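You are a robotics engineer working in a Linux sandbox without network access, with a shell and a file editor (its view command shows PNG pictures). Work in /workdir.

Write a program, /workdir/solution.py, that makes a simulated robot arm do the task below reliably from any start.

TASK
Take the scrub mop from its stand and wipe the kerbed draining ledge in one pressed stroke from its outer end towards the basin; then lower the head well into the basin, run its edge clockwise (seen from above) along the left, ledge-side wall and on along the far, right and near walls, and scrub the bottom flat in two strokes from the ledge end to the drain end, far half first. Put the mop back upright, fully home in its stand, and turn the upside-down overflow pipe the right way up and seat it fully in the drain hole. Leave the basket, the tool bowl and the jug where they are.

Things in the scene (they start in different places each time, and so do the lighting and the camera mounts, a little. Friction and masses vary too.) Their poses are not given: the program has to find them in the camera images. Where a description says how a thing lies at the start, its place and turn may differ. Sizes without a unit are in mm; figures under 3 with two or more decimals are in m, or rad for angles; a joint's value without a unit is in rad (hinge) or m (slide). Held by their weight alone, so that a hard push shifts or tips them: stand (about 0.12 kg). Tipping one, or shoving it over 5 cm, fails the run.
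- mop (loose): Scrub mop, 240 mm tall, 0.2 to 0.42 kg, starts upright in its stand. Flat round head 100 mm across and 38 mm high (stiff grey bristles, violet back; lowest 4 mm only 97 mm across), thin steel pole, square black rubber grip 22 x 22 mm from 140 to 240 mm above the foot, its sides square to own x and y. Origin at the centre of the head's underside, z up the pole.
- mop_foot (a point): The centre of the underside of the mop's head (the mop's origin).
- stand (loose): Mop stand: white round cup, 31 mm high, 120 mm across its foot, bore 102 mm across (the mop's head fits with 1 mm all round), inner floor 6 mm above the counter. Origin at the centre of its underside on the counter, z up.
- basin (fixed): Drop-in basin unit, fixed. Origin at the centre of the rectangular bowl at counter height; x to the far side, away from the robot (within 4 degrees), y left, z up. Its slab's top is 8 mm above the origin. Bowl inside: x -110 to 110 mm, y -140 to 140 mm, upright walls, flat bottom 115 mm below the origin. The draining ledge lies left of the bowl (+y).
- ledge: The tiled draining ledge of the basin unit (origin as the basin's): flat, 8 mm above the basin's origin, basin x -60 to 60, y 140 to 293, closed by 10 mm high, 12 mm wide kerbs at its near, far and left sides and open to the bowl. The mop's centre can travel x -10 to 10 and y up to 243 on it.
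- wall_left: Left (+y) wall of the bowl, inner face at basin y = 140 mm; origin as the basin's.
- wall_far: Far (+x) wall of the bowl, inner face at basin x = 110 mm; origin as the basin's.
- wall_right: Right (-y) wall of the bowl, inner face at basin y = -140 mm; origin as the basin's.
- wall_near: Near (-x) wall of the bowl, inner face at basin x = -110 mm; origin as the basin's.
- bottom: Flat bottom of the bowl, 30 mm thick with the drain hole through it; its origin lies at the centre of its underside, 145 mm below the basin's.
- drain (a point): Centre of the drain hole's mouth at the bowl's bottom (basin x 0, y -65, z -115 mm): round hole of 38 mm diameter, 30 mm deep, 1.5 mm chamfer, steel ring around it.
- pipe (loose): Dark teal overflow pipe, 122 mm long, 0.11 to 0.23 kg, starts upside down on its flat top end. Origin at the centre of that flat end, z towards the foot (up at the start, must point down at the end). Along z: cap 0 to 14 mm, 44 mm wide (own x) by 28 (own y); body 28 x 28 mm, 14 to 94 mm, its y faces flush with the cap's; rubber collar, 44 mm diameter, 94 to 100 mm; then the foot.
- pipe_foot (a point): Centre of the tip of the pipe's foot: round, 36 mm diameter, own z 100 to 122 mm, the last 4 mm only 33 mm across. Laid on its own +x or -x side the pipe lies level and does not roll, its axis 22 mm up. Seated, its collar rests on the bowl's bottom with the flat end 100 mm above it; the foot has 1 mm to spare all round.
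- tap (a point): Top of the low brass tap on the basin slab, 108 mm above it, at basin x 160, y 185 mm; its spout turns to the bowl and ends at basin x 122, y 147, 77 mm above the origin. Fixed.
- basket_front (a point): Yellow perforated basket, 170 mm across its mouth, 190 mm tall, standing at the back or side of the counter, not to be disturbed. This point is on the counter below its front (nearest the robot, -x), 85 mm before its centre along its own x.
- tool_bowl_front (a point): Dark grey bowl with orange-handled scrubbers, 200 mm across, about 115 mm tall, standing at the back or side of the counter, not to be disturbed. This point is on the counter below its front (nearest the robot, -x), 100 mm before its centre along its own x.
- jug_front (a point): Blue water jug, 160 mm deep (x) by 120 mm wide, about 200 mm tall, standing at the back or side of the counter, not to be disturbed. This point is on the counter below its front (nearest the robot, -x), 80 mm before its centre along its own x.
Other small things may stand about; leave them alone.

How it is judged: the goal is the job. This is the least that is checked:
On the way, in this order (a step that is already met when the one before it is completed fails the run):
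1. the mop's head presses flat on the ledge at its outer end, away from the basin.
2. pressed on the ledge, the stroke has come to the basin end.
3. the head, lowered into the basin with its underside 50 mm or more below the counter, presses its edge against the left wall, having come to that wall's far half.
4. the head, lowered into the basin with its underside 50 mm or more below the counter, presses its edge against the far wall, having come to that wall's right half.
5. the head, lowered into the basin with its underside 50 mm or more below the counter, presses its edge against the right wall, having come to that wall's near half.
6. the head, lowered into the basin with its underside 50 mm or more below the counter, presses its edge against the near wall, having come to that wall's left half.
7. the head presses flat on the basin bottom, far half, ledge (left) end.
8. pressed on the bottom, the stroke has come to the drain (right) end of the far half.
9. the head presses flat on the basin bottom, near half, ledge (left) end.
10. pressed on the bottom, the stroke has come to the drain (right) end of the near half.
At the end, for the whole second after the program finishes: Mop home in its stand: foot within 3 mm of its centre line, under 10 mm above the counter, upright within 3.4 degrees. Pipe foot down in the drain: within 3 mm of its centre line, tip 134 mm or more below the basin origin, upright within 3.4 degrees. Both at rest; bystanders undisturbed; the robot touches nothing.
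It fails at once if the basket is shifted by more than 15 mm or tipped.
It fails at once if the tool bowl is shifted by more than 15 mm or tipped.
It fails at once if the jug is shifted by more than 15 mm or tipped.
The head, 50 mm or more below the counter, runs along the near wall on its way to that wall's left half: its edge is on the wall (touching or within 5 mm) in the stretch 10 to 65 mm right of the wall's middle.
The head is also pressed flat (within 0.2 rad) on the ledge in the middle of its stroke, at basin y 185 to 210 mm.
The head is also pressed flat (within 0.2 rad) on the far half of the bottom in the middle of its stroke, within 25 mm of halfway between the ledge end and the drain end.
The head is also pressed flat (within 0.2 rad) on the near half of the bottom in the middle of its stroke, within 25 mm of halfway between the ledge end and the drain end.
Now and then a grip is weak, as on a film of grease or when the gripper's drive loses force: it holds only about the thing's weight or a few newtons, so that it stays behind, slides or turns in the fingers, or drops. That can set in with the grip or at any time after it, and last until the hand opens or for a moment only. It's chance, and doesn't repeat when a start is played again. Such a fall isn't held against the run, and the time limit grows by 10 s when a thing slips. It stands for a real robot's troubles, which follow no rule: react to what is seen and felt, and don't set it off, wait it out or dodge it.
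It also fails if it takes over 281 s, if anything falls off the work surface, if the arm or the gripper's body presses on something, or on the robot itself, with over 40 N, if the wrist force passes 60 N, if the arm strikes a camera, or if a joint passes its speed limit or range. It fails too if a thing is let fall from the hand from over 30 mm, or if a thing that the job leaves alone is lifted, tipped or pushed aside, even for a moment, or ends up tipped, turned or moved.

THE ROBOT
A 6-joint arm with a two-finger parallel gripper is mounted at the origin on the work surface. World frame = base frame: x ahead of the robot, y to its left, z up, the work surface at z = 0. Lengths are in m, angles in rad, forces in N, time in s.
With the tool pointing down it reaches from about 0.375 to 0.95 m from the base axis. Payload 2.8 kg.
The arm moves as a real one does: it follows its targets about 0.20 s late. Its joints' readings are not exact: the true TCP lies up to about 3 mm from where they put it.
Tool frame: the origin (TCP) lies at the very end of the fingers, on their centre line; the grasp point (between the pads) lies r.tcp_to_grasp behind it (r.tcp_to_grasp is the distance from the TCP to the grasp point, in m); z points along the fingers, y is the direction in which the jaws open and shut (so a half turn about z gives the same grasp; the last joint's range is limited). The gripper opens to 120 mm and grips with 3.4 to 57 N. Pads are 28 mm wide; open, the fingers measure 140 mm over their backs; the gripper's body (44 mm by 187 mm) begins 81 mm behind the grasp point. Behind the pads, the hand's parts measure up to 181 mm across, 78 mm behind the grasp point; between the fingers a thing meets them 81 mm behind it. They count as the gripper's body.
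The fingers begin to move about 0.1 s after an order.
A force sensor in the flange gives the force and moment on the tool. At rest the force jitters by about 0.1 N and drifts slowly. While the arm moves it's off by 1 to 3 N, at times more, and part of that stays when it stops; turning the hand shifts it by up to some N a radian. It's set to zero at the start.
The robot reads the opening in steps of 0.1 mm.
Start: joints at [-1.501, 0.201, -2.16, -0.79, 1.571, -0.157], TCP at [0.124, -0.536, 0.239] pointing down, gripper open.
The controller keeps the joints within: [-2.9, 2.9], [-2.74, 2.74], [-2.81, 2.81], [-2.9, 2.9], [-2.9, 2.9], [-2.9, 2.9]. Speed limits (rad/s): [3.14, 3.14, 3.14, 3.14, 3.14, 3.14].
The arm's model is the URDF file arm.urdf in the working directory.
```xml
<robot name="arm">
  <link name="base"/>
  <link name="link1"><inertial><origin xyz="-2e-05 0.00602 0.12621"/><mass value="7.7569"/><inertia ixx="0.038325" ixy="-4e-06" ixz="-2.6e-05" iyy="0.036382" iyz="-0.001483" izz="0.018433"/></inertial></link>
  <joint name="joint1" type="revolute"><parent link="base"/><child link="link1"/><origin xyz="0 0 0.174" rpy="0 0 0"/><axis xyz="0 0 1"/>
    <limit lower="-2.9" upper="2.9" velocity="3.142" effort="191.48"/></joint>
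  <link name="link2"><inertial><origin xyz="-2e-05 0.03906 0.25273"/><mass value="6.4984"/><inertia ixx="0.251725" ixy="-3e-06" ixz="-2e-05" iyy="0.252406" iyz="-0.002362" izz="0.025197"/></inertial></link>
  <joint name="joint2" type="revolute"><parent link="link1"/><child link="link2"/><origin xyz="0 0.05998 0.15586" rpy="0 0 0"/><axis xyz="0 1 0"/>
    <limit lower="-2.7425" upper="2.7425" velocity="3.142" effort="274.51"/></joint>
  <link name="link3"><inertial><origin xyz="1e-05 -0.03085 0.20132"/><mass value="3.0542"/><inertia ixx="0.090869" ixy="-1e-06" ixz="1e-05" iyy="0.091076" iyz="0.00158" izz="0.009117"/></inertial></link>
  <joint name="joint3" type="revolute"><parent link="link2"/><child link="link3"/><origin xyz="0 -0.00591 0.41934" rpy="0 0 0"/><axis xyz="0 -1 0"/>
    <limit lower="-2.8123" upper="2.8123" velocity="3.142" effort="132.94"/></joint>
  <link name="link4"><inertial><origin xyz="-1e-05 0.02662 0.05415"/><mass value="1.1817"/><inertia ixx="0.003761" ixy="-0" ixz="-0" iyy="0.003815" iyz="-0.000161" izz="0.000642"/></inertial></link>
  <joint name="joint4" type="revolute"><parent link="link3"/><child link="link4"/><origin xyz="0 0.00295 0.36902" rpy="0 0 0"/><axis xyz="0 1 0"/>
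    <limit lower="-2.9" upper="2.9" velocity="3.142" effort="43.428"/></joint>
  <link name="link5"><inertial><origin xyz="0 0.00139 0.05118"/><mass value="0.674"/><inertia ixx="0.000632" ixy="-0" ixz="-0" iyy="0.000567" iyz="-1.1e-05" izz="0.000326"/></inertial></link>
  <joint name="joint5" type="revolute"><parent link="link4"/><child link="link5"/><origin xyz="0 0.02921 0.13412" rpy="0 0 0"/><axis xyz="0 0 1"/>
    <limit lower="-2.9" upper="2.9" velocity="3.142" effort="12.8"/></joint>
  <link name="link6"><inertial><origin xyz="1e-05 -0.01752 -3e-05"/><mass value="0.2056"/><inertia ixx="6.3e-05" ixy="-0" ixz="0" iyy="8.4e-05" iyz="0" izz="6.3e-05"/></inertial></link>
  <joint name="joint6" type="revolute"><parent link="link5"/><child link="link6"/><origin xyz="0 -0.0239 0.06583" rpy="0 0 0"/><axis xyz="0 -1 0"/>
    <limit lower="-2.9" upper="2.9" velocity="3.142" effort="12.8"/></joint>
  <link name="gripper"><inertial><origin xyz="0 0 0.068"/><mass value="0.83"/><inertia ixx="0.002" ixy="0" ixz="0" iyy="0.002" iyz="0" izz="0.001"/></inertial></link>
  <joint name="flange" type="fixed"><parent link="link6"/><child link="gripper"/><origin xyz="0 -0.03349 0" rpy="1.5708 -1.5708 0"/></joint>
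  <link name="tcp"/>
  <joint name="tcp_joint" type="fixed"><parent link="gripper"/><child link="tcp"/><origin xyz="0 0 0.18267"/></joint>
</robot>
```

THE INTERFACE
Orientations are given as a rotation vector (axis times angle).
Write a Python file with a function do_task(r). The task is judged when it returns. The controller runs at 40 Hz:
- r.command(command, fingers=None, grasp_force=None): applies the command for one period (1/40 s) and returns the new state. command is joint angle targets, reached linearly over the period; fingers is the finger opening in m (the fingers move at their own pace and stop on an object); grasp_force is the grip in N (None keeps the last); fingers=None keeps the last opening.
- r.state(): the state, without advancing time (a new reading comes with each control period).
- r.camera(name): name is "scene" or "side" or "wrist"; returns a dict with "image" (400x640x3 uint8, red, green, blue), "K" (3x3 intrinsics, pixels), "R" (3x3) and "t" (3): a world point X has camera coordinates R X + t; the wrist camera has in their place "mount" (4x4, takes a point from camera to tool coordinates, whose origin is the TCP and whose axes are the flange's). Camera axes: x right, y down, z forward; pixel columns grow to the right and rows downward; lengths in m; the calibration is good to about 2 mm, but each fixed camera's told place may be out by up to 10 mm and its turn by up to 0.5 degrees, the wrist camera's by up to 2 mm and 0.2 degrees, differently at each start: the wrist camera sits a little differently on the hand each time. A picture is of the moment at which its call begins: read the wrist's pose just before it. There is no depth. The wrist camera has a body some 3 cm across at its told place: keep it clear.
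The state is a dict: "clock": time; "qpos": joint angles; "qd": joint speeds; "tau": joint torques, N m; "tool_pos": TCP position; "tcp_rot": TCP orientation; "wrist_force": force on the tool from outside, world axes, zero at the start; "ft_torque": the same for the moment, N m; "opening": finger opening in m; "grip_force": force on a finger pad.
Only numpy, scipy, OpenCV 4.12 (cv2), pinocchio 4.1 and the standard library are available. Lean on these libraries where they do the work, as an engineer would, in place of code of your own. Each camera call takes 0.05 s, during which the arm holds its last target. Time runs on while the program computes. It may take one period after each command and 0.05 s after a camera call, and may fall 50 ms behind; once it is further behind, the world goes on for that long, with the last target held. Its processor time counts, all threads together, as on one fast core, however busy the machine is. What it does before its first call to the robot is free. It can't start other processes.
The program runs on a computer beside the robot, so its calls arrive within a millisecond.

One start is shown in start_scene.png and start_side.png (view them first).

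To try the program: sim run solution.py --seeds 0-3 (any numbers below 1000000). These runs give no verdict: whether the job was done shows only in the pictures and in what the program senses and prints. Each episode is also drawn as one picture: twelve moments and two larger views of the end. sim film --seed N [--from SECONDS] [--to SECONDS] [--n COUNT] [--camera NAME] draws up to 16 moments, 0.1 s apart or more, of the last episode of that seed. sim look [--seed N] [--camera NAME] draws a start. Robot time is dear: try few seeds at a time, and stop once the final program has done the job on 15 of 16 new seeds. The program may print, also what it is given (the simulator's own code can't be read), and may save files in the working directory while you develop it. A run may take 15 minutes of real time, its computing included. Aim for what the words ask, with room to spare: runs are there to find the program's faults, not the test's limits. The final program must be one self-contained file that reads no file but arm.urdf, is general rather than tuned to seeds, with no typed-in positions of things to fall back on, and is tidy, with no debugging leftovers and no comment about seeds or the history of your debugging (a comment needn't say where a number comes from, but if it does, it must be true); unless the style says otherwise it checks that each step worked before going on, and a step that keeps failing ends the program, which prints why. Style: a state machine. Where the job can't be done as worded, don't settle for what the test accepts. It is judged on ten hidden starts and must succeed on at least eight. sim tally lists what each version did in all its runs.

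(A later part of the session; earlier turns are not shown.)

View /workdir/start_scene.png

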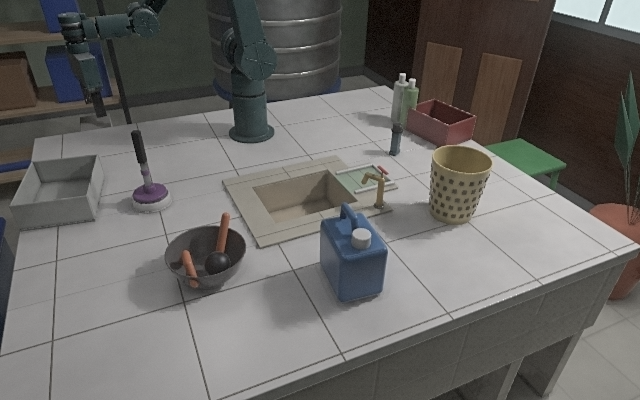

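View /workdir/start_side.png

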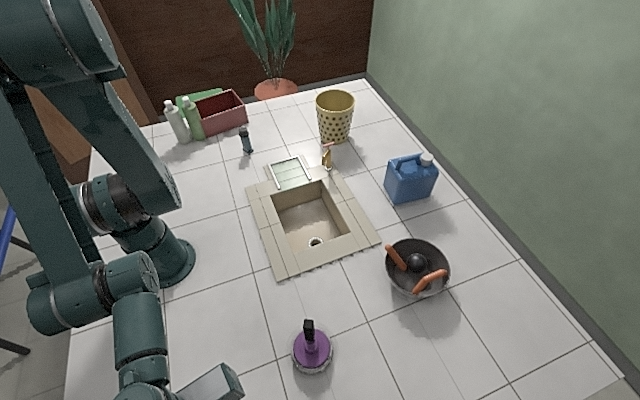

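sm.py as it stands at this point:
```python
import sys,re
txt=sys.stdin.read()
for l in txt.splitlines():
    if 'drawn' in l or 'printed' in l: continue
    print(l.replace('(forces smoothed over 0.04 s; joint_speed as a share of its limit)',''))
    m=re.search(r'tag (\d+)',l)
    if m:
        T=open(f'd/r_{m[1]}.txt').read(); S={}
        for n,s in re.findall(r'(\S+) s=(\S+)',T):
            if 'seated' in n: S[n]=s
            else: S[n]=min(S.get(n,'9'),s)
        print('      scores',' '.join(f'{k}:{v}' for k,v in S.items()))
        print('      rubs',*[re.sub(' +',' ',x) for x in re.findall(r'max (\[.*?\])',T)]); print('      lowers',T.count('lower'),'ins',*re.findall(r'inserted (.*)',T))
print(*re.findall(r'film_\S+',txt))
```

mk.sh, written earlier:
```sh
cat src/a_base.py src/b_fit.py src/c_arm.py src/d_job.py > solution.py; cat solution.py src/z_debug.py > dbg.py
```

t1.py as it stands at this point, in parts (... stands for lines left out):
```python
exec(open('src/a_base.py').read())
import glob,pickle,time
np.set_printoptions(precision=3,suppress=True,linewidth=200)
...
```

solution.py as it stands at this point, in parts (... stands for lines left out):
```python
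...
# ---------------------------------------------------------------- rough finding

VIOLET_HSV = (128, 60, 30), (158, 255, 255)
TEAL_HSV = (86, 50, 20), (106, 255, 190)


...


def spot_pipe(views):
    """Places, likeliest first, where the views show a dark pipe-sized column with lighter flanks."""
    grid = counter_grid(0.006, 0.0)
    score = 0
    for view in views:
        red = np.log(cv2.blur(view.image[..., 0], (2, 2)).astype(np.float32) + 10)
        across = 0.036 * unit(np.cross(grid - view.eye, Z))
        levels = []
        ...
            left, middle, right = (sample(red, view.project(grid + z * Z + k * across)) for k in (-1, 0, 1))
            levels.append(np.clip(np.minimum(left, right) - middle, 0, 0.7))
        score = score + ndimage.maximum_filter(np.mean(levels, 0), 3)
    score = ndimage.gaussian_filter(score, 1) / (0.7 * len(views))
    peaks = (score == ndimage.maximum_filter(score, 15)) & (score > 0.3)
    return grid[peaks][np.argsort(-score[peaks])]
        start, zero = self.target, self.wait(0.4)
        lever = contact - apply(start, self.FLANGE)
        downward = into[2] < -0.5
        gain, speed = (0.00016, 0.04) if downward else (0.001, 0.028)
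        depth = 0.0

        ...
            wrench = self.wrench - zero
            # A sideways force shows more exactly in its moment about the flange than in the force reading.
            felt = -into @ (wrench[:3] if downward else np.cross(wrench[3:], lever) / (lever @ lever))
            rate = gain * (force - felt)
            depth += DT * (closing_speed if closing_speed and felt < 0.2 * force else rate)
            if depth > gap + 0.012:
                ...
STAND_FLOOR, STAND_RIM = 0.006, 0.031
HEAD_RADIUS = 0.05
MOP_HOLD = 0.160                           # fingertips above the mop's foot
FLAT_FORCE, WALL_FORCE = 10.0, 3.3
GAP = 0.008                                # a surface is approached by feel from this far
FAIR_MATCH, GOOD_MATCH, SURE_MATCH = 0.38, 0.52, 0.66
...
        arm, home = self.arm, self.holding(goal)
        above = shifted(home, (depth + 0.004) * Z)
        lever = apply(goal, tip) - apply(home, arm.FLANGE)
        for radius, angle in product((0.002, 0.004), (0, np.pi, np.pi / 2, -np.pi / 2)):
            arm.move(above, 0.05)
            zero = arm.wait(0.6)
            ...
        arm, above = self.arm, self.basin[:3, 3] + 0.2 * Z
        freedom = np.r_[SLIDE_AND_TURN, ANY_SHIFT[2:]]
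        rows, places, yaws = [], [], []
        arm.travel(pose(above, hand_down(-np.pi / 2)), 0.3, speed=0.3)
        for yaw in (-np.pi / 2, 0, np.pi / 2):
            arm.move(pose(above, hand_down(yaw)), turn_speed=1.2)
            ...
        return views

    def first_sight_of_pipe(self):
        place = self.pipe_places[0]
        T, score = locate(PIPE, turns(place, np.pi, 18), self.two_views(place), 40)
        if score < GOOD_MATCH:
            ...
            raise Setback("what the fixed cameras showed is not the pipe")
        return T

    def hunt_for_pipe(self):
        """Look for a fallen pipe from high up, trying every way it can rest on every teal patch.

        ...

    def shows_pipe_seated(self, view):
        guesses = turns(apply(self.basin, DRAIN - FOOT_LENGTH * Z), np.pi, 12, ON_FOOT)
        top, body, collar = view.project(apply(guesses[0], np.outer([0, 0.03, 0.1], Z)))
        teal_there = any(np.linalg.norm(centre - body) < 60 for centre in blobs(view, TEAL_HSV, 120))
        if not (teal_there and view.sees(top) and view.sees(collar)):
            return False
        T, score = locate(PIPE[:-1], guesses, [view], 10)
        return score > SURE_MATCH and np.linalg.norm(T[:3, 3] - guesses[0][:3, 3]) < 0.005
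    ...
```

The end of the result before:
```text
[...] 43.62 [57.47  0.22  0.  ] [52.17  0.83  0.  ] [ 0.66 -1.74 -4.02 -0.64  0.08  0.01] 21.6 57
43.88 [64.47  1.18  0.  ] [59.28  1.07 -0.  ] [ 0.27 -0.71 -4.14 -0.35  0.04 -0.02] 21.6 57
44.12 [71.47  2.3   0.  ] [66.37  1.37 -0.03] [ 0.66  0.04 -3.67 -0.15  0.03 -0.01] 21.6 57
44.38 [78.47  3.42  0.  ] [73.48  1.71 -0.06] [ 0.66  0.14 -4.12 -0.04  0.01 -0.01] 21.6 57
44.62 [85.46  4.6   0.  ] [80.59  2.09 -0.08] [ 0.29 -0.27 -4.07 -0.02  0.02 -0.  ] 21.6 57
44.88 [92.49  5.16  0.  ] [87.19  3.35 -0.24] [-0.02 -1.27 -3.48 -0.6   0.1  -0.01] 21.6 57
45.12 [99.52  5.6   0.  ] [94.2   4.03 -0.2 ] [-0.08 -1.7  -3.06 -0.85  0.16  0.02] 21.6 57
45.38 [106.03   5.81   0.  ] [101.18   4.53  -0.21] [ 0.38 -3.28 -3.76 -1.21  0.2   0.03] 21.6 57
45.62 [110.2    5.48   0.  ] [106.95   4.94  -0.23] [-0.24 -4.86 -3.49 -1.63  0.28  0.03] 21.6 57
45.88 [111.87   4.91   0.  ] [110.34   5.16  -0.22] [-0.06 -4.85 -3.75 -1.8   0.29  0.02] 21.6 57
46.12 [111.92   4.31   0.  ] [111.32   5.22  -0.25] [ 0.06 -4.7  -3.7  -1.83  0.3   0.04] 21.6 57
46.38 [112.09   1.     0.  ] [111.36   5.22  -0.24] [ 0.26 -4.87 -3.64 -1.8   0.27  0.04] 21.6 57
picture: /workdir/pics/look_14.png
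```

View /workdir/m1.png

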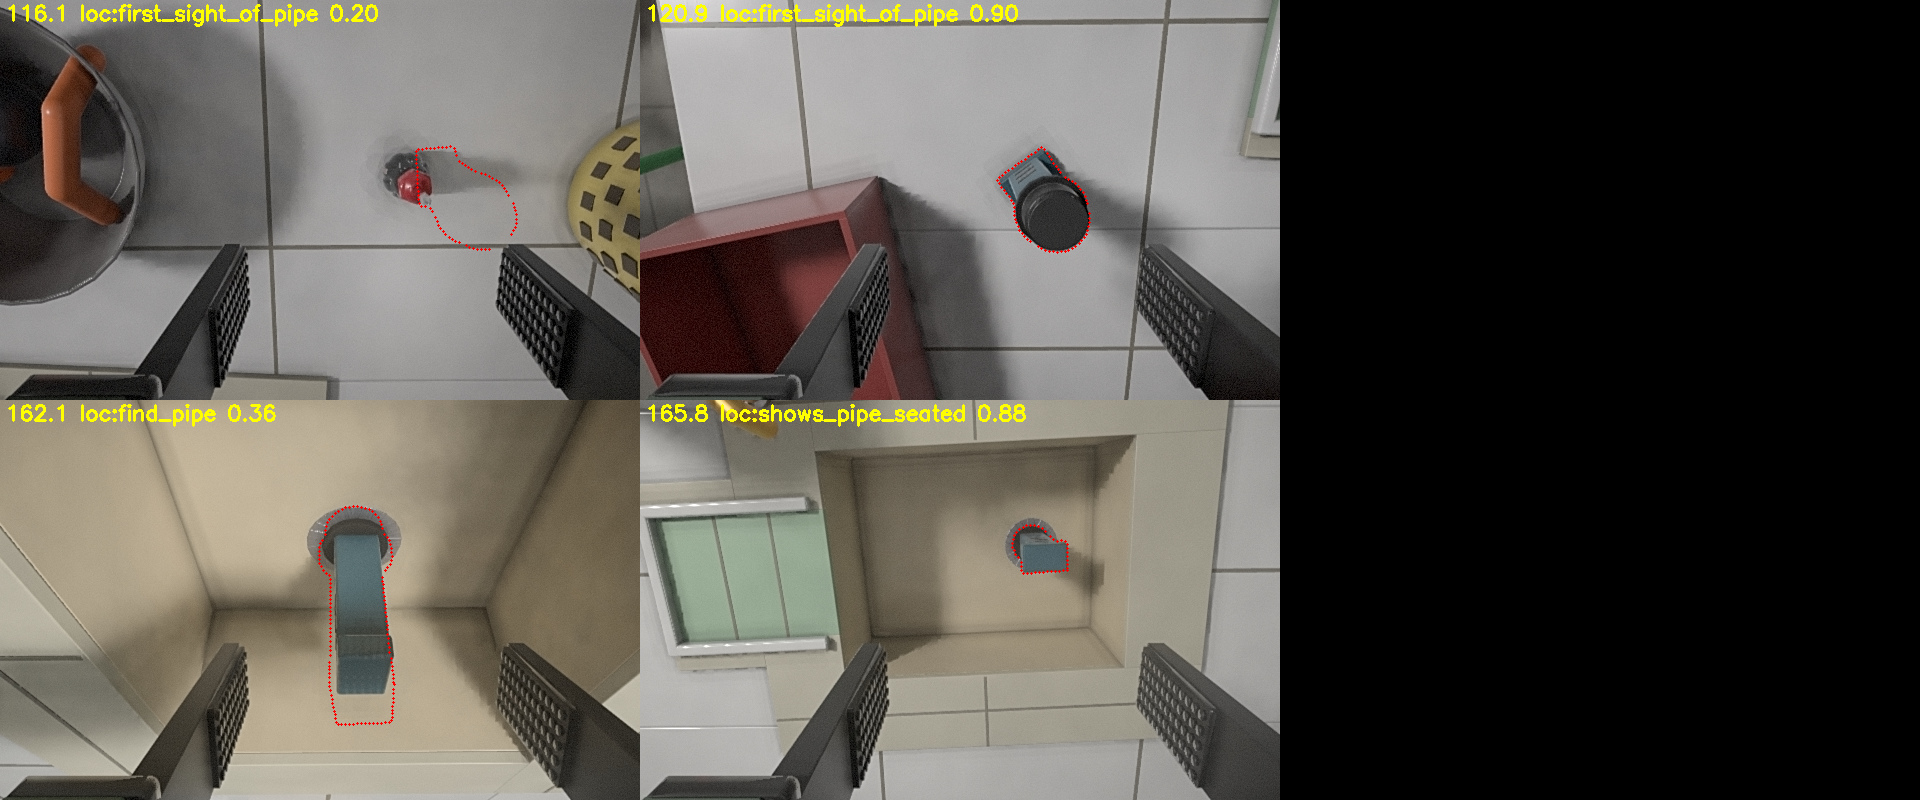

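```bash
cd /workdir; python3 - <<'E'
def sub(a,b):
    global s
    assert a in s,a; s=s.replace(a,b)
def rep(a,b,new):
    global s
    i=s.index(a);j=s.index(b,i); s=s[:i]+new+s[j:]
s=open('src/a_base.py').read()
sub("(86, 50, 20)","(84, 35, 20)")
sub("a dark pipe-sized column","a dark, bluish, pipe-sized column")
rep("        red = np.log(cv2.blur","    score = ndimage.gaussian",'''        rgb = np.log(cv2.blur(view.image, (2, 2)).astype(np.float32) + 10)
        light = rgb[..., 0] + 2 * np.clip(rgb[..., 0] - rgb[..., 1], -0.3, 0.5)
        across = 0.036 * unit(np.cross(grid - view.eye, Z))
        levels = []
        for z in (0.015, 0.04, 0.065, 0.09):
            left, middle, right = (sample(light, view.project(grid + z * Z + k * across)) for k in (-1, 0, 1))
            levels.append(np.clip(np.minimum(left, right) - middle, 0, 1))
        score = score + ndimage.maximum_filter(np.mean(levels, 0), 3)
''')
sub("/ (0.7 * len(views))","/ len(views)")
open('src/a_base.py','w').write(s)
s=open('src/c_arm.py').read()
sub("gain, speed = (0.00016, 0.04) if downward else (0.001, 0.028)","gain, easing_gain, speed = (0.00016, 0.00016, 0.04) if downward else (0.001, 0.00025, 0.028)")
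sub("rate = gain * (force - felt)","rate = (gain if felt < force else easing_gain) * (force - felt)")
sub("> 4:","> 4.5:")
open('src/c_arm.py','w').write(s)
s=open('src/d_job.py').read()
sub("(0, np.pi, np.pi / 2, -np.pi / 2)","(np.pi, 0, np.pi / 2, -np.pi / 2)")
rep("        place = self.pipe_places[0]","    def hunt_for",'''        """Try the likeliest place, at first from above the tallest things in case it is one of them."""
        place = self.pipe_places[0]
        self.arm.travel(pose(place + SAFE_HEIGHT * Z, hand_down(0)), 0.0, speed=0.3)
        T, score = locate(PIPE, turns(place, np.pi, 6), [self.arm.look(0.4)], 50)
        if score > GOOD_MATCH:
            T, score = locate(PIPE, turns(T[:3, 3], np.pi, 18), self.two_views(T[:3, 3]), 16)
        if score < GOOD_MATCH:
            self.pipe_places.append(self.pipe_places.pop(0))
            raise Setback("what the fixed cameras showed is not the pipe")
        return T

''')
sub("0.295 * Z","SAFE_HEIGHT * Z"); sub("hand_down(-np.pi / 2)), 0.3,","hand_down(-np.pi / 2)), SAFE_HEIGHT,")
sub("FLAT_FORCE, WALL_FORCE =","SAFE_HEIGHT = 0.295                        # fingertips clear of everything on the counter\nFLAT_FORCE, WALL_FORCE =")
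sub("""        top, body, collar = view.project(apply(guesses[0], np.outer([0, 0.03, 0.1], Z)))
        teal_there = any(np.linalg.norm(centre - body) < 60 for centre in blobs(view, TEAL_HSV, 120))
        if not (teal_there and view.sees(top) and view.sees(collar)):
""","""        axis = view.project(apply(guesses[0], np.outer(np.linspace(0, 0.1, 11), Z)))
        red, green, _ = sample(view.log, axis[None])[0].T
        if not view.sees(axis).all() or np.median(green - red) < 0.03:
""")
open('src/d_job.py','w').write(s)
E
sh mk.sh; cat > t1.py <<'E'
exec(open('solution.py').read())
import glob,pickle
for f in sorted(glob.glob('d/s_*')):
    D=pickle.load(open(f,'rb')); V=[View(D[n]['image'],D[n]['K'],inv(pose(D[n]['t'],D[n]['R']))) for n in('side','scene')]
    print(spot_pipe(V)[:3,:2].ravel().round(3))
E
python3 t1.py; sim run dbg.py --seeds 11,14,15 | python3 sm.py; sed -n '/^# -* the job/,$p' solution.py
```

```text
[ 0.558  0.45   0.186  0.606  0.354 -0.276]
[ 0.558  0.444  0.684 -0.246  0.372 -0.168]
[ 0.468  0.444  0.372 -0.414  0.186  0.6  ]
[ 0.522  0.48   0.72  -0.336  0.204  0.582]
[ 0.42   0.528  0.822 -0.42   0.894  0.09 ]
[ 0.486  0.396  0.768 -0.414  0.204  0.588]
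[ 0.438  0.438  0.186  0.612  0.468 -0.3  ]
[ 0.576  0.426  0.438 -0.252  0.186 -0.282]
seed 11: ran (166.3 s)
  peaks : {'wrist_N': 18.06, 'joint_speed': 0.61}
    tag 52558
      scores loc:measure_basin:0.79 measure_basin:0.80 loc:find_mop:0.94 find_mop:0.95 check_mop_held:0.87 loc:check_mop:0.93 check_mop:0.93 loc:first_sight_of_pipe:0.92 grasp_pipe:0.83 check_pipe_held:0.79 loc:find_pipe:0.89 loc:shows_pipe_seated:0.96 seat_pipe:0.72
      rubs [ 7.6 13.4 19.1] [2.5 6.2 8.4] [2.4 3.8 5. ] [2.7 4.8 5.6] [2.6 3.7 5.1] [ 4.1 13.1 20.4] [ 3.9 9.1 11.2]
      lowers 8 ins [ 0.9 -1.3  0. ] [ 0.6 -0.3 -0.6]
    The job is done.
seed 14: ran (165.62 s, 0.05 s of it while the program computed)
  peaks : {'wrist_N': 16.74, 'joint_speed': 0.61}
    tag 54344
      scores loc:measure_basin:0.73 measure_basin:0.73 loc:find_mop:0.87 find_mop:0.88 check_mop_held:0.84 watch_mop:0.87 loc:check_mop:0.88 check_mop:0.89 loc:first_sight_of_pipe:0.84 grasp_pipe:0.77 check_pipe_held:0.71 loc:find_pipe:0.77 loc:shows_pipe_seated:0.89 seat_pipe:0.69
      rubs [ 7.8 14.4 20.5] [2.5 6.1 7.8] [2.4 3.8 5.4] [2.5 5. 5.6] [2.6 3.8 4.9] [ 5.7 13.6 20.3] [ 4.3 13.2 17.5]
      lowers 8 ins [ 0.6 -1.1 -0. ] [ 0.7 -0.3 -0.3]
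    The job is done.
seed 15: ran (169.65 s)
  peaks : {'wrist_N': 18.48, 'joint_speed': 0.62}
    tag 54460
      scores loc:measure_basin:0.78 measure_basin:0.78 loc:find_mop:0.87 find_mop:0.88 check_mop_held:0.83 watch_mop:0.87 loc:check_mop:0.87 check_mop:0.87 loc:first_sight_of_pipe:0.91 grasp_pipe:0.86 check_pipe_held:0.74 loc:find_pipe:0.81 loc:shows_pipe_seated:0.96 seat_pipe:0.72
      rubs [ 7.7 13.8 19.8] [2.5 6.5 8.7] [2.3 3.8 5. ] [2.5 4.9 5.6] [2.3 3.9 6.1] [ 5.5 13. 19.9] [ 3.5 13.4 21.2]
      lowers 8 ins [ 0.8 -1.2 -0.1] [ 0.6 -2.  -0.9]
    122.8 s: the grip feels weak, gripping anew
    The job is done.
3 run
film_44_11.png film_44_14.png film_44_15.png
# ---------------------------------------------------------------- the job

SLAB, KERB, BOTTOM = 0.008, 0.018, -0.115  # heights
BOWL = np.array([0.11, 0.14])              # half sizes
STAND_FLOOR, STAND_RIM = 0.006, 0.031
HEAD_RADIUS = 0.05
MOP_HOLD = 0.160                           # fingertips above the mop's foot
SAFE_HEIGHT = 0.295                        # fingertips clear of everything on the counter
FLAT_FORCE, WALL_FORCE = 10.0, 3.3
GAP = 0.008                                # a surface is approached by feel from this far
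FAIR_MATCH, GOOD_MATCH, SURE_MATCH = 0.38, 0.52, 0.66

PIPE_TIP, FOOT_LENGTH = 0.122 * Z, 0.022
# The ways the pipe can rest, with its middle above the origin of a level surface; lying, its foot points to +x.
ON_CAP = pose()
ON_FOOT = pose(PIPE_TIP, rot(np.pi * Y))
ON_SIDE = pose([-0.061, 0, 0.022], rot(np.pi / 2 * Y))
ON_FACE = pose([-0.061, 0, 0.014], rot((np.pi / 2 - 0.085) * Y) @ rot(np.pi / 2 * Z))
TURNING_PLACE = np.array([-0.017, 0.22, SLAB])  # basin frame
GRASP_TILT = np.radians(52)                     # a quarter turn swings the hand from here to the other side


def level_with(T, axis):
    """Pose T's orientation after the least turn that brings its z axis on to the given one."""
    return rot(unit(np.cross(T[:3, 2], axis)) * angle_between(T[:3, 2], axis)) @ T[:3, :3]


class Job:
    TRIES = 4

    def __init__(self, r):
        self.arm = Arm(r)
        self.basin = self.mop = self.pipe = None  # poses, as last known
        self.home = None                          # the mop's pose in its stand
        self.pipe_places = []
        self.shape = self.held = None             # the thing in the hand and its pose in the tool frame
        self.walls = [Y, X, -Y, -X]               # still to wipe: left, far, right, near
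        self.chores = [self.wipe_ledge, self.wipe_walls, self.scrub_far_half, self.scrub_near_half, self.return_mop]

    def run(self):
        recovery = {self.grasp_mop: self.set_mop_down, self.check_mop: self.find_mop,
                    self.bring_pipe_to_ledge: self.set_pipe_down, self.lay_pipe_down: self.set_pipe_down,
                    self.seat_pipe: self.set_pipe_down, self.check_pipe: self.find_pipe,
                    **dict.fromkeys(self.chores, self.set_mop_down)}
        failures, state = Counter(), self.survey
        while state:
            try:
                state = state()
            except Setback as why:
                failures[state] += 1
                print(f"{self.arm.state['clock']:.1f} s, {state.__name__}: {why}")
                if failures[state] == self.TRIES:
                    print(f"Giving up: {state.__name__} failed {self.TRIES} times.")
                    return
                self.arm.firm = False
                state = recovery.get(state, state)
        print("The job is done.")

    # ---- helpers

    @property
    def yaw(self):
        return heading(self.basin[:3, 0])

    def in_basin(self, points):
        return apply(inv(self.basin), points)

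    def ground(self, points, margin=0.0):
        """Height of the counter, slab or bowl under the points; the margin narrows the bowl."""
        x, y, _ = self.in_basin(points).T
        in_bowl = (abs(x) < BOWL[0] - margin) & (abs(y) < BOWL[1] - margin)
        on_slab = (abs(x) < 0.19) & (abs(y) < 0.22) | (abs(x) < 0.085) & (y > 0) & (y < 0.31)
        return np.where(in_bowl, BOTTOM, np.where(on_slab, SLAB, 0.0))

    def seen_at(self, view, pixel, height):
        """Where a thing seen at the pixel is, if it is at some height above what it rests on."""
        high = view.on_plane(pixel, SLAB + height)
        return view.on_plane(pixel, BOTTOM + height) if self.ground(high) == BOTTOM else high

    def take(self, shape, T, width):
        self.shape, self.held = shape, inv(self.arm.target) @ T
        self.arm.grip(width)

    def holding(self, T):
        """The tool pose that puts the held thing at pose T."""
        return T @ inv(self.held)

    def fit_held(self, held, view, play):
        """Fit the held thing, with some play along and about the tool's axes; returns its pose there and its match."""
        tool = self.arm.tool
        freedom = np.diag(play) @ np.kron(np.eye(2), tool[:3, :3].T)
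        pivot, swell = apply(inv(held), self.arm.grasp_point), 1.0 if self.shape is PIPE else 0.2
        T, score = fit(self.shape, tool @ held, [view], freedom, (12, 7, 4, 4), pivot, swell)
        return inv(tool) @ T, score

    def refind_held(self):
        """After a slip, find how far the thing has slid and swung in the fingers; False if it is not there."""
        if not self.arm.held_width:
            return False
        view, tool, pivot = self.arm.look(0.2), self.arm.tool, self.arm.grasp_point
        swings, slides = (1.5, 0.03) if self.shape is PIPE else (0.6, 0.08)
        guesses = [pose(pivot, rot(swing * Y)) @ shifted(self.held, -pivot - slide * tool[2, :3])
                   for swing, slide in product(np.arange(-swings, swings, 0.05), np.arange(0, slides, 0.011))]
        guesses.sort(key=lambda held: -match(self.shape, tool @ held, [view], 5))
        play = [0.002, 0.0005, 0.02, 0.05, 0.1, 0]
        held, score = max((self.fit_held(g, view, play) for g in guesses[:6]), key=lambda f: f[1])
        if score > FAIR_MATCH:
            self.held = held
        return score > FAIR_MATCH

    def insert(self, goal, tip, depth):
        """Lower the held thing's tip into a hole of some depth until the thing is at the goal.

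        If it lands on the rim it is tried again: away from where it was borne, or else the way that the hole's side
        pushed it, or else round about.
        """
        arm, home = self.arm, self.holding(goal)
        above = shifted(home, (depth + 0.004) * Z)
        lever = apply(goal, tip) - apply(home, arm.FLANGE)
        for radius, angle in product((0.002, 0.004), (np.pi, 0, np.pi / 2, -np.pi / 2)):
            arm.move(above, 0.05)
            zero = arm.wait(0.6)
            guidance = arm.lower(0.013, zero, 0.004, patience=0.6)
            if guidance is None:
                arm.lower(depth - 0.013, zero, 0.01)
                arm.lower(arm.target[2, 3] - home[2, 3] + 0.008, zero, patience=0.5)
                if arm.tool[2, 3] > home[2, 3] + 0.01:
                    raise Setback("it jams in the hole")
                return
            felt, landed = arm.wait(0.15) - zero, arm.tool[:3, 3]
            borne_at = np.cross(Z, felt[3:] - np.cross(lever, felt[:3])) / max(felt[2], 1.0)
            stride = 0.0017 if landed[2] < home[2, 3] + depth - 0.002 else 0.0032
            if np.linalg.norm(borne_at) > 0.032:
                aim = landed - stride * unit(borne_at)
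            elif np.linalg.norm(guidance) > 0.6:
                aim = landed + stride * unit(guidance)
            else:
                aim = home[:3, 3] + radius * rot(angle * Z) @ Y
            above = pose([*aim[:2], above[2, 3]], home[:3, :3])
            arm.move(at_height(arm.target, above[2, 3] + 0.008), 0.03)
            arm.move(shifted(above, 0.008 * Z))
        raise Setback("it does not go into the hole")

    def let_go(self, width, back):
        """Open, and draw the fingers back along their length."""
        self.arm.open(width)
        self.arm.wait(0.2)
        self.arm.move(self.arm.target @ pose(-back * Z))
        self.held = None

    # ---- states: looking round

    def survey(self):
        views = self.arm.fixed_views()
        self.basin = spot_basin(views[0])
        mops = [view.on_plane(centre, 0.044) for view in views for centre in blobs(view, VIOLET_HSV, 60)]
        self.pipe_places = list(spot_pipe(views))
        if self.basin is None or not mops or not self.pipe_places:
            raise Setback("the fixed cameras do not show the basin, the mop and the pipe")
        self.mop = pose(mops[0] * LEVEL + STAND_FLOOR * Z)
        return self.measure_basin

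    def measure_basin(self):
        """Fit the basin with the hand turned both ways, which also shows how far the camera is off its told place."""
        arm, above = self.arm, self.basin[:3, 3] + 0.2 * Z
        freedom = np.r_[SLIDE_AND_TURN, ANY_SHIFT[2:]]
        rows, places, yaws = [], [], []
        arm.travel(pose(above, hand_down(-np.pi / 2)), SAFE_HEIGHT, speed=0.3)
        for yaw in (-np.pi / 2, 0, np.pi / 2):
            arm.move(pose(above, hand_down(yaw)), turn_speed=1.2)
            view = arm.look()
            T, score = fit(BASIN, locate(BASIN, [self.basin], [view], 40)[0], [view], freedom)
            if score < GOOD_MATCH:
                raise Setback("the wrist camera does not show the basin")
            rows.append(np.c_[np.eye(2), -arm.tool[:2, :2]])
            places.append(T[:2, 3])
            yaws.append(heading(T[:3, 0]))
        solution = np.linalg.lstsq(np.vstack(rows), np.concatenate(places), rcond=None)[0]
        self.basin = pose([*solution[:2], 0], rot(np.mean(yaws) * Z))
        arm.camera_shift[:2] += solution[2:]
        return self.find_mop

    # ---- states: the mop

    def find_mop(self):
        arm, place = self.arm, self.mop[:3, 3]
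        arm.open(0.1)
        arm.travel(pose(place * LEVEL + SAFE_HEIGHT * Z, hand_down(0.3)), 0.0, speed=0.3)
        views = [arm.look()]
        for centre in blobs(views[0], VIOLET_HSV, 500)[:1]:
            self.mop = self.standing_at(self.seen_at(views[0], centre, 0.038))
        place = self.mop[:3, 3]
        arm.travel(pose(place + 0.285 * Z, hand_down(-0.5)), arm.target[2, 3] - 0.005)
        views.append(arm.look())
        T, _ = locate(MOP, turns(place, np.pi / 2, 9), views)
        leaning, score = fit(MOP, T, views, ANY_MOTION)
        if score < GOOD_MATCH:
            raise Setback("the mop is not standing where it was last seen")
        askew = angle_between(leaning[:3, 2], Z) > 0.03 or abs(leaning[2, 3] - T[2, 3]) > 0.009
        self.mop = leaning if askew else T
        return self.grasp_mop

    def grasp_mop(self):
        arm, yaw = self.arm, heading(self.mop[:3, 0])
        self.mop = self.mop @ pose(rotation=rot((wrap(yaw + 0.2, np.pi / 2) - 0.2 - yaw) * Z))
        grasp = self.mop @ pose(MOP_HOLD * Z, hand_down(0))
        arm.move(grasp @ pose(-0.11 * Z))
        arm.open(0.06)
        # The arm swerves as its joints reverse, so it turns upward before the fingers close and not after.
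        arm.move(shifted(grasp, -0.006 * Z), 0.1)
        arm.wait(0.2)
        arm.move(grasp, 0.012)
        arm.wait(0.8)
        if self.home is None or self.is_at_home(self.mop[:3, 3], 0.01) and self.mop[2, 3] < STAND_FLOOR + 0.004:
            self.home = self.mop
        self.take(MOP_BACK, self.mop, 0.022)
        self.check_mop_held(DT)
        if self.is_at_home(self.mop[:3, 3], 0.001):
            self.lift_out_of_stand()
        else:
            arm.move(shifted(grasp, 0.015 * Z), 0.03)
        self.check_mop_held()
        return self.chores[0]

    def is_at_home(self, foot, within):
        return np.linalg.norm((foot - self.home[:3, 3]) * LEVEL) < within

    def lift_out_of_stand(self):
        """Rise gently, noting how far the head pushes the stand once the play between them is used up."""
        arm, play = self.arm, 0.0013
        for speed in np.linspace(0.002, 0.026, 80):
            arm.step(shifted(arm.target, speed * DT * Z))
            push = ((arm.tool @ self.held)[:3, 3] - self.home[:3, 3]) * LEVEL
            self.home = shifted(self.home, max(np.linalg.norm(push) - play, 0) * unit(push))

    def watch_mop(self, settle=DT):
        view = self.arm.look(settle)
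        held, score = self.fit_held(self.held, view, [0, 0, 0.02, 0.05, 0.1, 0])
        if score < 0.35 or np.linalg.norm(held[:3, 3] - self.held[:3, 3]) > 0.009:
            raise Setback("the mop has moved in the fingers")
        return view

    def check_mop_held(self, settle=0.3):
        """Make sure that the mop has not slipped, and follow the little it swings in the fingers."""
        self.held, _ = self.fit_held(self.held, self.watch_mop(settle), [0, 0, 0, 0.05, 0.1, 0])

    def mop_at(self, x, y, z):
        """The tool pose that holds the mop upright with its foot at a point in the basin frame."""
        return self.holding(self.basin @ pose([x, y, z]))

    def carry_mop(self, goal):
        """Within the bowl the head stays low; anywhere else it goes over the kerbs and the stand's rim."""
        feet = np.array([(T @ self.held)[:3, 3] for T in (self.arm.target, goal)])
        height = BOTTOM + 0.016 if np.all(self.ground(feet, 0.045) == BOTTOM) else STAND_RIM + 0.014
        self.arm.travel(goal, goal[2, 3] + height - feet[1, 2], speed=0.14, watch=self.watch_mop)
        self.check_mop_held()

    def stroke(self, start, end, into, force, gap):
        """One pressed stroke of the head between two points in the basin frame."""
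        start, end, R = np.array(start), np.array(end), self.basin[:3, :3]
< truncated lines 293-336 >
...n self.check_mop

    def check_mop(self):
        view = self.arm.look()
        T, score = fit(MOP, locate(MOP, [self.home], [view])[0], [view], ANY_MOTION)
        if score < GOOD_MATCH or T[2, 3] > STAND_FLOOR + 0.01 or angle_between(T[:3, 2], Z) > 0.04:
            raise Setback("the mop is not home in its stand")
        return self.find_pipe

    def set_mop_down(self):
        """Stand the mop on the nearest safe place and open the hand, so that it can be gripped afresh."""
        arm = self.arm
        if self.refind_held():
            foot = (arm.tool @ self.held)[:3, 3]
            x, y, _ = self.in_basin(foot)
            if self.ground(foot, 0.03) == BOTTOM:
                place = self.basin @ pose([np.clip(x, -0.045, 0.045), np.clip(y, -0.07, 0.07), BOTTOM])
            else:
                places = [self.basin @ pose([0, np.clip(y, 0.2, 0.23), SLAB]),
                          self.basin @ pose([-0.02, -0.182, SLAB]), self.home]
                place = min(places, key=lambda T: np.linalg.norm(T[:3, 3] - foot))
            goal, way = self.holding(place), place[:3, 3] - foot
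            if np.linalg.norm(way * LEVEL) > 0.006:
                arm.travel(shifted(goal, (0.035 if place is self.home else 0.015) * Z), arm.target[2, 3])
            if np.linalg.norm(way) > 0.005:
                arm.lower(arm.target[2, 3] - goal[2, 3] + 0.006, arm.wait(0.4), 0.008)
        if self.held is not None:
            self.mop = self.standing_at((arm.tool @ self.held)[:3, 3])
        self.let_go(0.1, 0.1)
        return self.find_mop

    def standing_at(self, foot):
        at_home = self.home is None or self.is_at_home(foot, 0.03)
        return pose(foot * LEVEL + (STAND_FLOOR if at_home else self.ground(foot)) * Z)

    # ---- states: the pipe

    def find_pipe(self):
        """See how the pipe rests now and choose what to do with it."""
        arm = self.arm
        arm.open(0.1)
        if self.pipe is None:
            self.pipe = self.first_sight_of_pipe()
        else:
            view = arm.look(0.4)
            if self.shows_pipe_seated(view):
                return self.withdraw
            T, score = locate(PIPE, [self.at_rest(self.pipe)], [view], 24)
            self.pipe = T if score > SURE_MATCH else self.hunt_for_pipe()
            if self.pipe is None:
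                return self.withdraw
        T = inv(self.basin) @ self.pipe
        off = abs(apply(T, PIPE_TIP / 2) - TURNING_PLACE)
        in_place = off[0] < 0.012 and off[1] < 0.025
        if T[2, 2] < -0.8:
            return self.seat_pipe
        if in_place and T[2, 2] > 0.8 and abs(T[1, 0]) > 0.98:
            return self.lay_pipe_down
        if in_place and T[1, 2] > 0.98:
            return self.seat_pipe
        return self.bring_pipe_to_ledge

    def at_rest(self, T):
        """The way of resting that is nearest to pipe pose T."""
        middle, axis = apply(T, PIPE_TIP / 2), T[:3, 2]
        if abs(axis[2]) > 0.9:
            attitude, yaw = ON_CAP if axis[2] > 0 else ON_FOOT, heading(T[:3, 0])
        else:
            attitude, yaw = ON_SIDE if abs(T[2, 0]) > abs(T[2, 1]) else ON_FACE, heading(axis)
        return pose(middle * LEVEL + self.ground(middle) * Z, rot(yaw * Z)) @ attitude

    def two_views(self, place):
        """Wrist pictures of a place from either side of it."""
        views = []
        for side in (-1, 1):
            self.arm.travel(pose(place + 0.06 * side * Y + 0.19 * Z, hand_down(0)), self.arm.target[2, 3], speed=0.3)
            views.append(self.arm.look())
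        return views

    def first_sight_of_pipe(self):
        """Try the likeliest place, at first from above the tallest things in case it is one of them."""
        place = self.pipe_places[0]
        self.arm.travel(pose(place + SAFE_HEIGHT * Z, hand_down(0)), 0.0, speed=0.3)
        T, score = locate(PIPE, turns(place, np.pi, 6), [self.arm.look(0.4)], 50)
        if score > GOOD_MATCH:
            T, score = locate(PIPE, turns(T[:3, 3], np.pi, 18), self.two_views(T[:3, 3]), 16)
        if score < GOOD_MATCH:
            self.pipe_places.append(self.pipe_places.pop(0))
            raise Setback("what the fixed cameras showed is not the pipe")
        return T

    def hunt_for_pipe(self):
        """Look for a fallen pipe from high up, trying every way it can rest on every teal patch.

        Returns its pose, or None if it has dropped into its seat.
        """
        def attitudes(place):
            place = place * LEVEL + self.ground(place) * Z
            return (turns(place, np.pi, 9, ON_CAP) + turns(place, np.pi, 9, ON_FOOT)
                    + turns(place, 2 * np.pi, 30, ON_SIDE) + turns(place, 2 * np.pi, 30, ON_FACE))

        for spot in (self.pipe[:3, 3], self.basin[:3, 3], apply(self.basin, 0.35 * Y)):
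            self.arm.travel(pose(spot * LEVEL + [0, 0.06, 0.25], hand_down(0)), 0.0, speed=0.3)
            view = self.arm.look()
            if self.shows_pipe_seated(view):
                return None
            for centre in blobs(view, TEAL_HSV, 120)[:4]:
                T, score = locate(PIPE, attitudes(self.seen_at(view, centre, 0.03)), [view])
                if score > FAIR_MATCH:
                    middle = apply(T, PIPE_TIP / 2)
                    views = self.two_views(middle * LEVEL + self.ground(middle) * Z)
                    T, score = locate(PIPE, attitudes(middle), views)
                    propped, better = fit(PIPE, T, views, ANY_MOTION, (12, 8, 6, 4, 4), PIPE_TIP / 2)
                    if max(score, better) > SURE_MATCH:
                        return propped if better > score + 0.1 else T
        raise Setback("the pipe is nowhere to be seen")

    def side_grasp(self, along, towards, tilt):
        """A grasp on the square body, some way along it, with the camera side towards a direction."""
        T, wanted = self.pipe, hand_down(heading(towards), tilt)
        jaws = max((sign * T[:3, i] for sign in (-1, 1) for i in (0, 1)), key=lambda axis: axis @ wanted[:3, 1])
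        R = rot(unit(np.cross(wanted[:3, 1], jaws)) * angle_between(wanted[:3, 1], jaws)) @ wanted
        return pose(apply(T, along * Z) + 0.003 * Z, R) @ pose(-self.arm.grasp_point)

    def clear_of_basin(self, grasp):
        body, fingers = block(0.022, 0.094, -0.089, -0.15), block(0.014, 0.034, -0.004, -0.08)
        points = np.vstack([apply(grasp @ pose(-back * Z), np.r_[body, fingers]) for back in (0, 0.02, 0.04, 0.07)])
        return np.all(points[:, 2] > self.ground(points, 0.004) + 0.003)

    def grasp_pipe(self, grasp, width=0.028):
        arm = self.arm
        ready = grasp @ pose(-0.07 * Z)
        top = max(apply(self.pipe, [0 * Z, PIPE_TIP])[:, 2].max(), SLAB)
        if angle_between(arm.target[:3, 1], ready[:3, 1]) > 0.7:  # turn before tilting, to keep the wrist high
            arm.travel(pose([*ready[:2, 3], top + 0.045], level_with(ready, -Z)), 0.0, turn_speed=1.2)
        arm.travel(ready, top + 0.045)
        arm.open(width + 0.022)
        seen, score = fit(PIPE, self.pipe, [arm.look()], SLIDE_AND_TURN, (12, 7, 4, 4), PIPE_TIP / 2)
        if score > GOOD_MATCH:
            grasp, self.pipe = seen @ inv(self.pipe) @ grasp, seen
        arm.move(grasp, 0.06)
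        arm.wait(0.2)
        self.take(PIPE, self.pipe, width)
        arm.move(shifted(grasp, 0.018 * Z), 0.04)
        self.check_pipe_held()

    def check_pipe_held(self):
        """Make sure that the pipe has not slipped, and measure how it sits in the fingers."""
        view = self.arm.look(0.4)
        held, score = self.fit_held(self.held, view, [0.001, 0.001, 0.0007, 0.01, 0.02, 0.01])
        moved = apply(held, [0 * Z, PIPE_TIP]) - apply(self.held, [0 * Z, PIPE_TIP])
        if score < FAIR_MATCH or np.linalg.norm(moved, axis=1).max() > 0.008:
            raise Setback("the pipe has moved in the fingers")
        self.held = held
        return view

    def put_pipe(self, goal):
        """From just above it, rest the held pipe at the goal and let go."""
        arm, width = self.arm, self.arm.held_width
        self.check_pipe_held()
        arm.move(shifted(self.holding(goal), GAP * Z), 0.05)
        if arm.lower(2 * GAP, arm.wait(0.5)) is None:
            raise Setback("the pipe did not come to rest")
        self.pipe = goal
        self.let_go(width + 0.022, 0.08)

    def on_ledge(self, attitude):
        return self.basin @ pose(TURNING_PLACE, rot(np.pi / 2 * Z)) @ attitude

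    def nearest_twin(self, goal, count):
        """Of the goal's evenly spaced turns about the pipe's axis, the one that turns the hand least."""
        twins = [goal @ T for T in turns(0 * Z, 2 * np.pi, count)]
        return max(twins, key=lambda T: np.sum(self.holding(T)[:3, :3] * self.arm.target[:3, :3]))

    def bring_pipe_to_ledge(self):
        """Carry the pipe, standing or lying as it is, to the turning place and line it up with the ledge."""
        axis = self.pipe[:3, 2]
        if axis[2] > 0.8:
            self.grasp_pipe(pose(apply(self.pipe, 0.085 * Z), hand_down(0)), 0.044)
            goal = self.nearest_twin(self.on_ledge(ON_CAP), 2)
        else:
            towards = axis if axis @ (X + 0.3 * Y) > 0 else -axis
            self.grasp_pipe(self.reach_lying_pipe(towards))
            goals = [self.on_ledge(rest) @ T for rest in (ON_SIDE, ON_FACE) for T in turns(0 * Z, 2 * np.pi, 2)]
            goal = min(goals, key=lambda T: self.holding(T)[2, 2])
        self.arm.travel(shifted(self.holding(goal), (KERB - SLAB + 0.012) * Z), 0.0, speed=0.15)
        self.put_pipe(goal)
        return self.find_pipe

    def reach_lying_pipe(self, towards):
        """The most upright grasp of the lying pipe that keeps the hand clear of the basin."""
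        lying = self.pipe
        options = product((0, 0.2, -0.2, 0.4, -0.4), (0, 0.25, -0.25, 0.5, -0.5), (0.055, 0.04, 0.07))
        for roll, tilt, along in sorted(options, key=lambda o: 2 * abs(o[0]) + abs(o[1])):
            grasp = lying @ pose(rotation=rot(roll * Z)) @ inv(lying) @ self.side_grasp(along, towards, tilt)
            if self.clear_of_basin(grasp):
                self.pipe = lying @ pose(rotation=rot(roll * Z))  # closing jaws roll the pipe square to themselves
                return grasp
        raise Setback("the pipe lies where the hand cannot get at it")

    def lay_pipe_down(self):
        """The first quarter turn: from standing on its cap to lying with its foot away from the bowl."""
        arm = self.arm
        self.grasp_pipe(self.side_grasp(0.043, self.basin[:3, 1], GRASP_TILT))
        goal = self.nearest_twin(self.on_ledge(ON_SIDE), 2)
        arm.move(shifted(self.holding(goal), 0.03 * Z), pivot=arm.grasp_point)
        self.put_pipe(goal)
        return self.find_pipe

    def seat_pipe(self):
        """The second quarter turn, and into the drain."""
        arm, left = self.arm, self.basin[:3, 1]
        if self.pipe[2, 2] < -0.8:
            across = self.pipe[:3, 0]
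            self.grasp_pipe(self.side_grasp(0.012, across if across[0] > 0 else -across, 0))
            arm.move(shifted(arm.target, 0.02 * Z))
            upright = level_with(arm.target @ self.held, -Z)
        else:
            cap_sticks_out = abs(self.pipe[2, 1]) > 0.7
            self.grasp_pipe(self.side_grasp(0.054 if cap_sticks_out else 0.036, left, GRASP_TILT))
            arm.move(shifted(arm.target, -0.18 * left + 0.005 * Z), 0.15)
            upright = self.nearest_twin(self.basin @ ON_FOOT, 4)[:3, :3]

        def tip_at(point):
            return pose(point, upright) @ pose(-PIPE_TIP)

        arm.move(self.holding(tip_at(apply(self.basin, DRAIN + 0.016 * Z))), 0.1, pivot=arm.grasp_point)
        view = self.check_pipe_held()
        for corners, _ in PIPE:
            view.hide(apply(arm.tool @ self.held, corners * [1.15, 1.15, 1.02]))
        basin, score = fit(RING, self.basin, [view], ANY_SHIFT, (12, 7, 4, 4))
        trusted = score > FAIR_MATCH and np.linalg.norm(basin[:3, 3] - self.basin[:3, 3]) < 0.008
        seated = tip_at(apply(basin if trusted else self.basin, DRAIN - FOOT_LENGTH * Z))
        self.insert(seated, PIPE_TIP, FOOT_LENGTH)
        self.pipe = seated
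        self.let_go(0.056, 0.09)
        return self.check_pipe

    def check_pipe(self):
        if not self.shows_pipe_seated(self.arm.look()):
            raise Setback("the pipe is not seated")
        return self.withdraw

    def shows_pipe_seated(self, view):
        guesses = turns(apply(self.basin, DRAIN - FOOT_LENGTH * Z), np.pi, 12, ON_FOOT)
        axis = view.project(apply(guesses[0], np.outer(np.linspace(0, 0.1, 11), Z)))
        red, green, _ = sample(view.log, axis[None])[0].T
        if not view.sees(axis).all() or np.median(green - red) < 0.03:
            return False
        T, score = locate(PIPE[:-1], guesses, [view], 10)
        return score > SURE_MATCH and np.linalg.norm(T[:3, 3] - guesses[0][:3, 3]) < 0.005

    def set_pipe_down(self):
        """Rest the pipe and open the hand, so that it can be gripped afresh."""
        arm = self.arm
        if self.refind_held():
            ground = self.ground(apply(arm.target @ self.held, PIPE_TIP / 2))
            if self.lowest_of_pipe() > ground + 0.006:
                ground = self.bring_pipe_over_rest(ground)
            arm.lower(max(self.lowest_of_pipe() - ground, 0) + 0.006, arm.wait(0.4))
        if self.held is not None:
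            self.pipe = arm.tool @ self.held
        self.let_go(np.clip(arm.state["opening"], 0.028, 0.044) + 0.022, 0.08)
        return self.find_pipe

    def lowest_of_pipe(self):
        return min(apply(self.arm.target @ self.held, corners)[:, 2].min() for corners, _ in PIPE)

    def bring_pipe_over_rest(self, ground):
        """Hold the pipe just over the resting pose that takes the least turn of the hand; returns the height there."""
        arm = self.arm
        rests = [(self.on_ledge(attitude), SLAB) for attitude in (ON_CAP, ON_SIDE, ON_FACE)]
        rests.append((self.basin @ pose([0, -0.018, BOTTOM]) @ ON_FOOT, BOTTOM))
        options = []
        for (rest, height), twin in product(rests, turns(0 * Z, 2 * np.pi, 2)):
            middle = apply(rest, PIPE_TIP / 2)
            options += [(self.holding(T), height) for T in turns(middle, 2 * np.pi, 36, shifted(rest @ twin, -middle))]
        goal, height = max(options, key=lambda o: (angle_between(o[0][:3, 2], -Z) < GRASP_TILT + 0.08,
                                                   np.sum(o[0][:3, :3] * arm.target[:3, :3])))
        if max(ground, height) > BOTTOM:
            arm.move(shifted(arm.target, max(KERB + 0.01 - self.lowest_of_pipe(), 0) * Z))
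        arm.move(shifted(arm.target, (goal - arm.target)[:3, 3] * LEVEL))
        arm.move(shifted(goal, 0.014 * Z), 0.1, pivot=arm.grasp_point)
        return height

    def withdraw(self):
        self.arm.move(shifted(self.arm.target, 0.1 * Z))
        self.arm.wait(0.5)
        return None


def do_task(r):
    Job(r).run()
```

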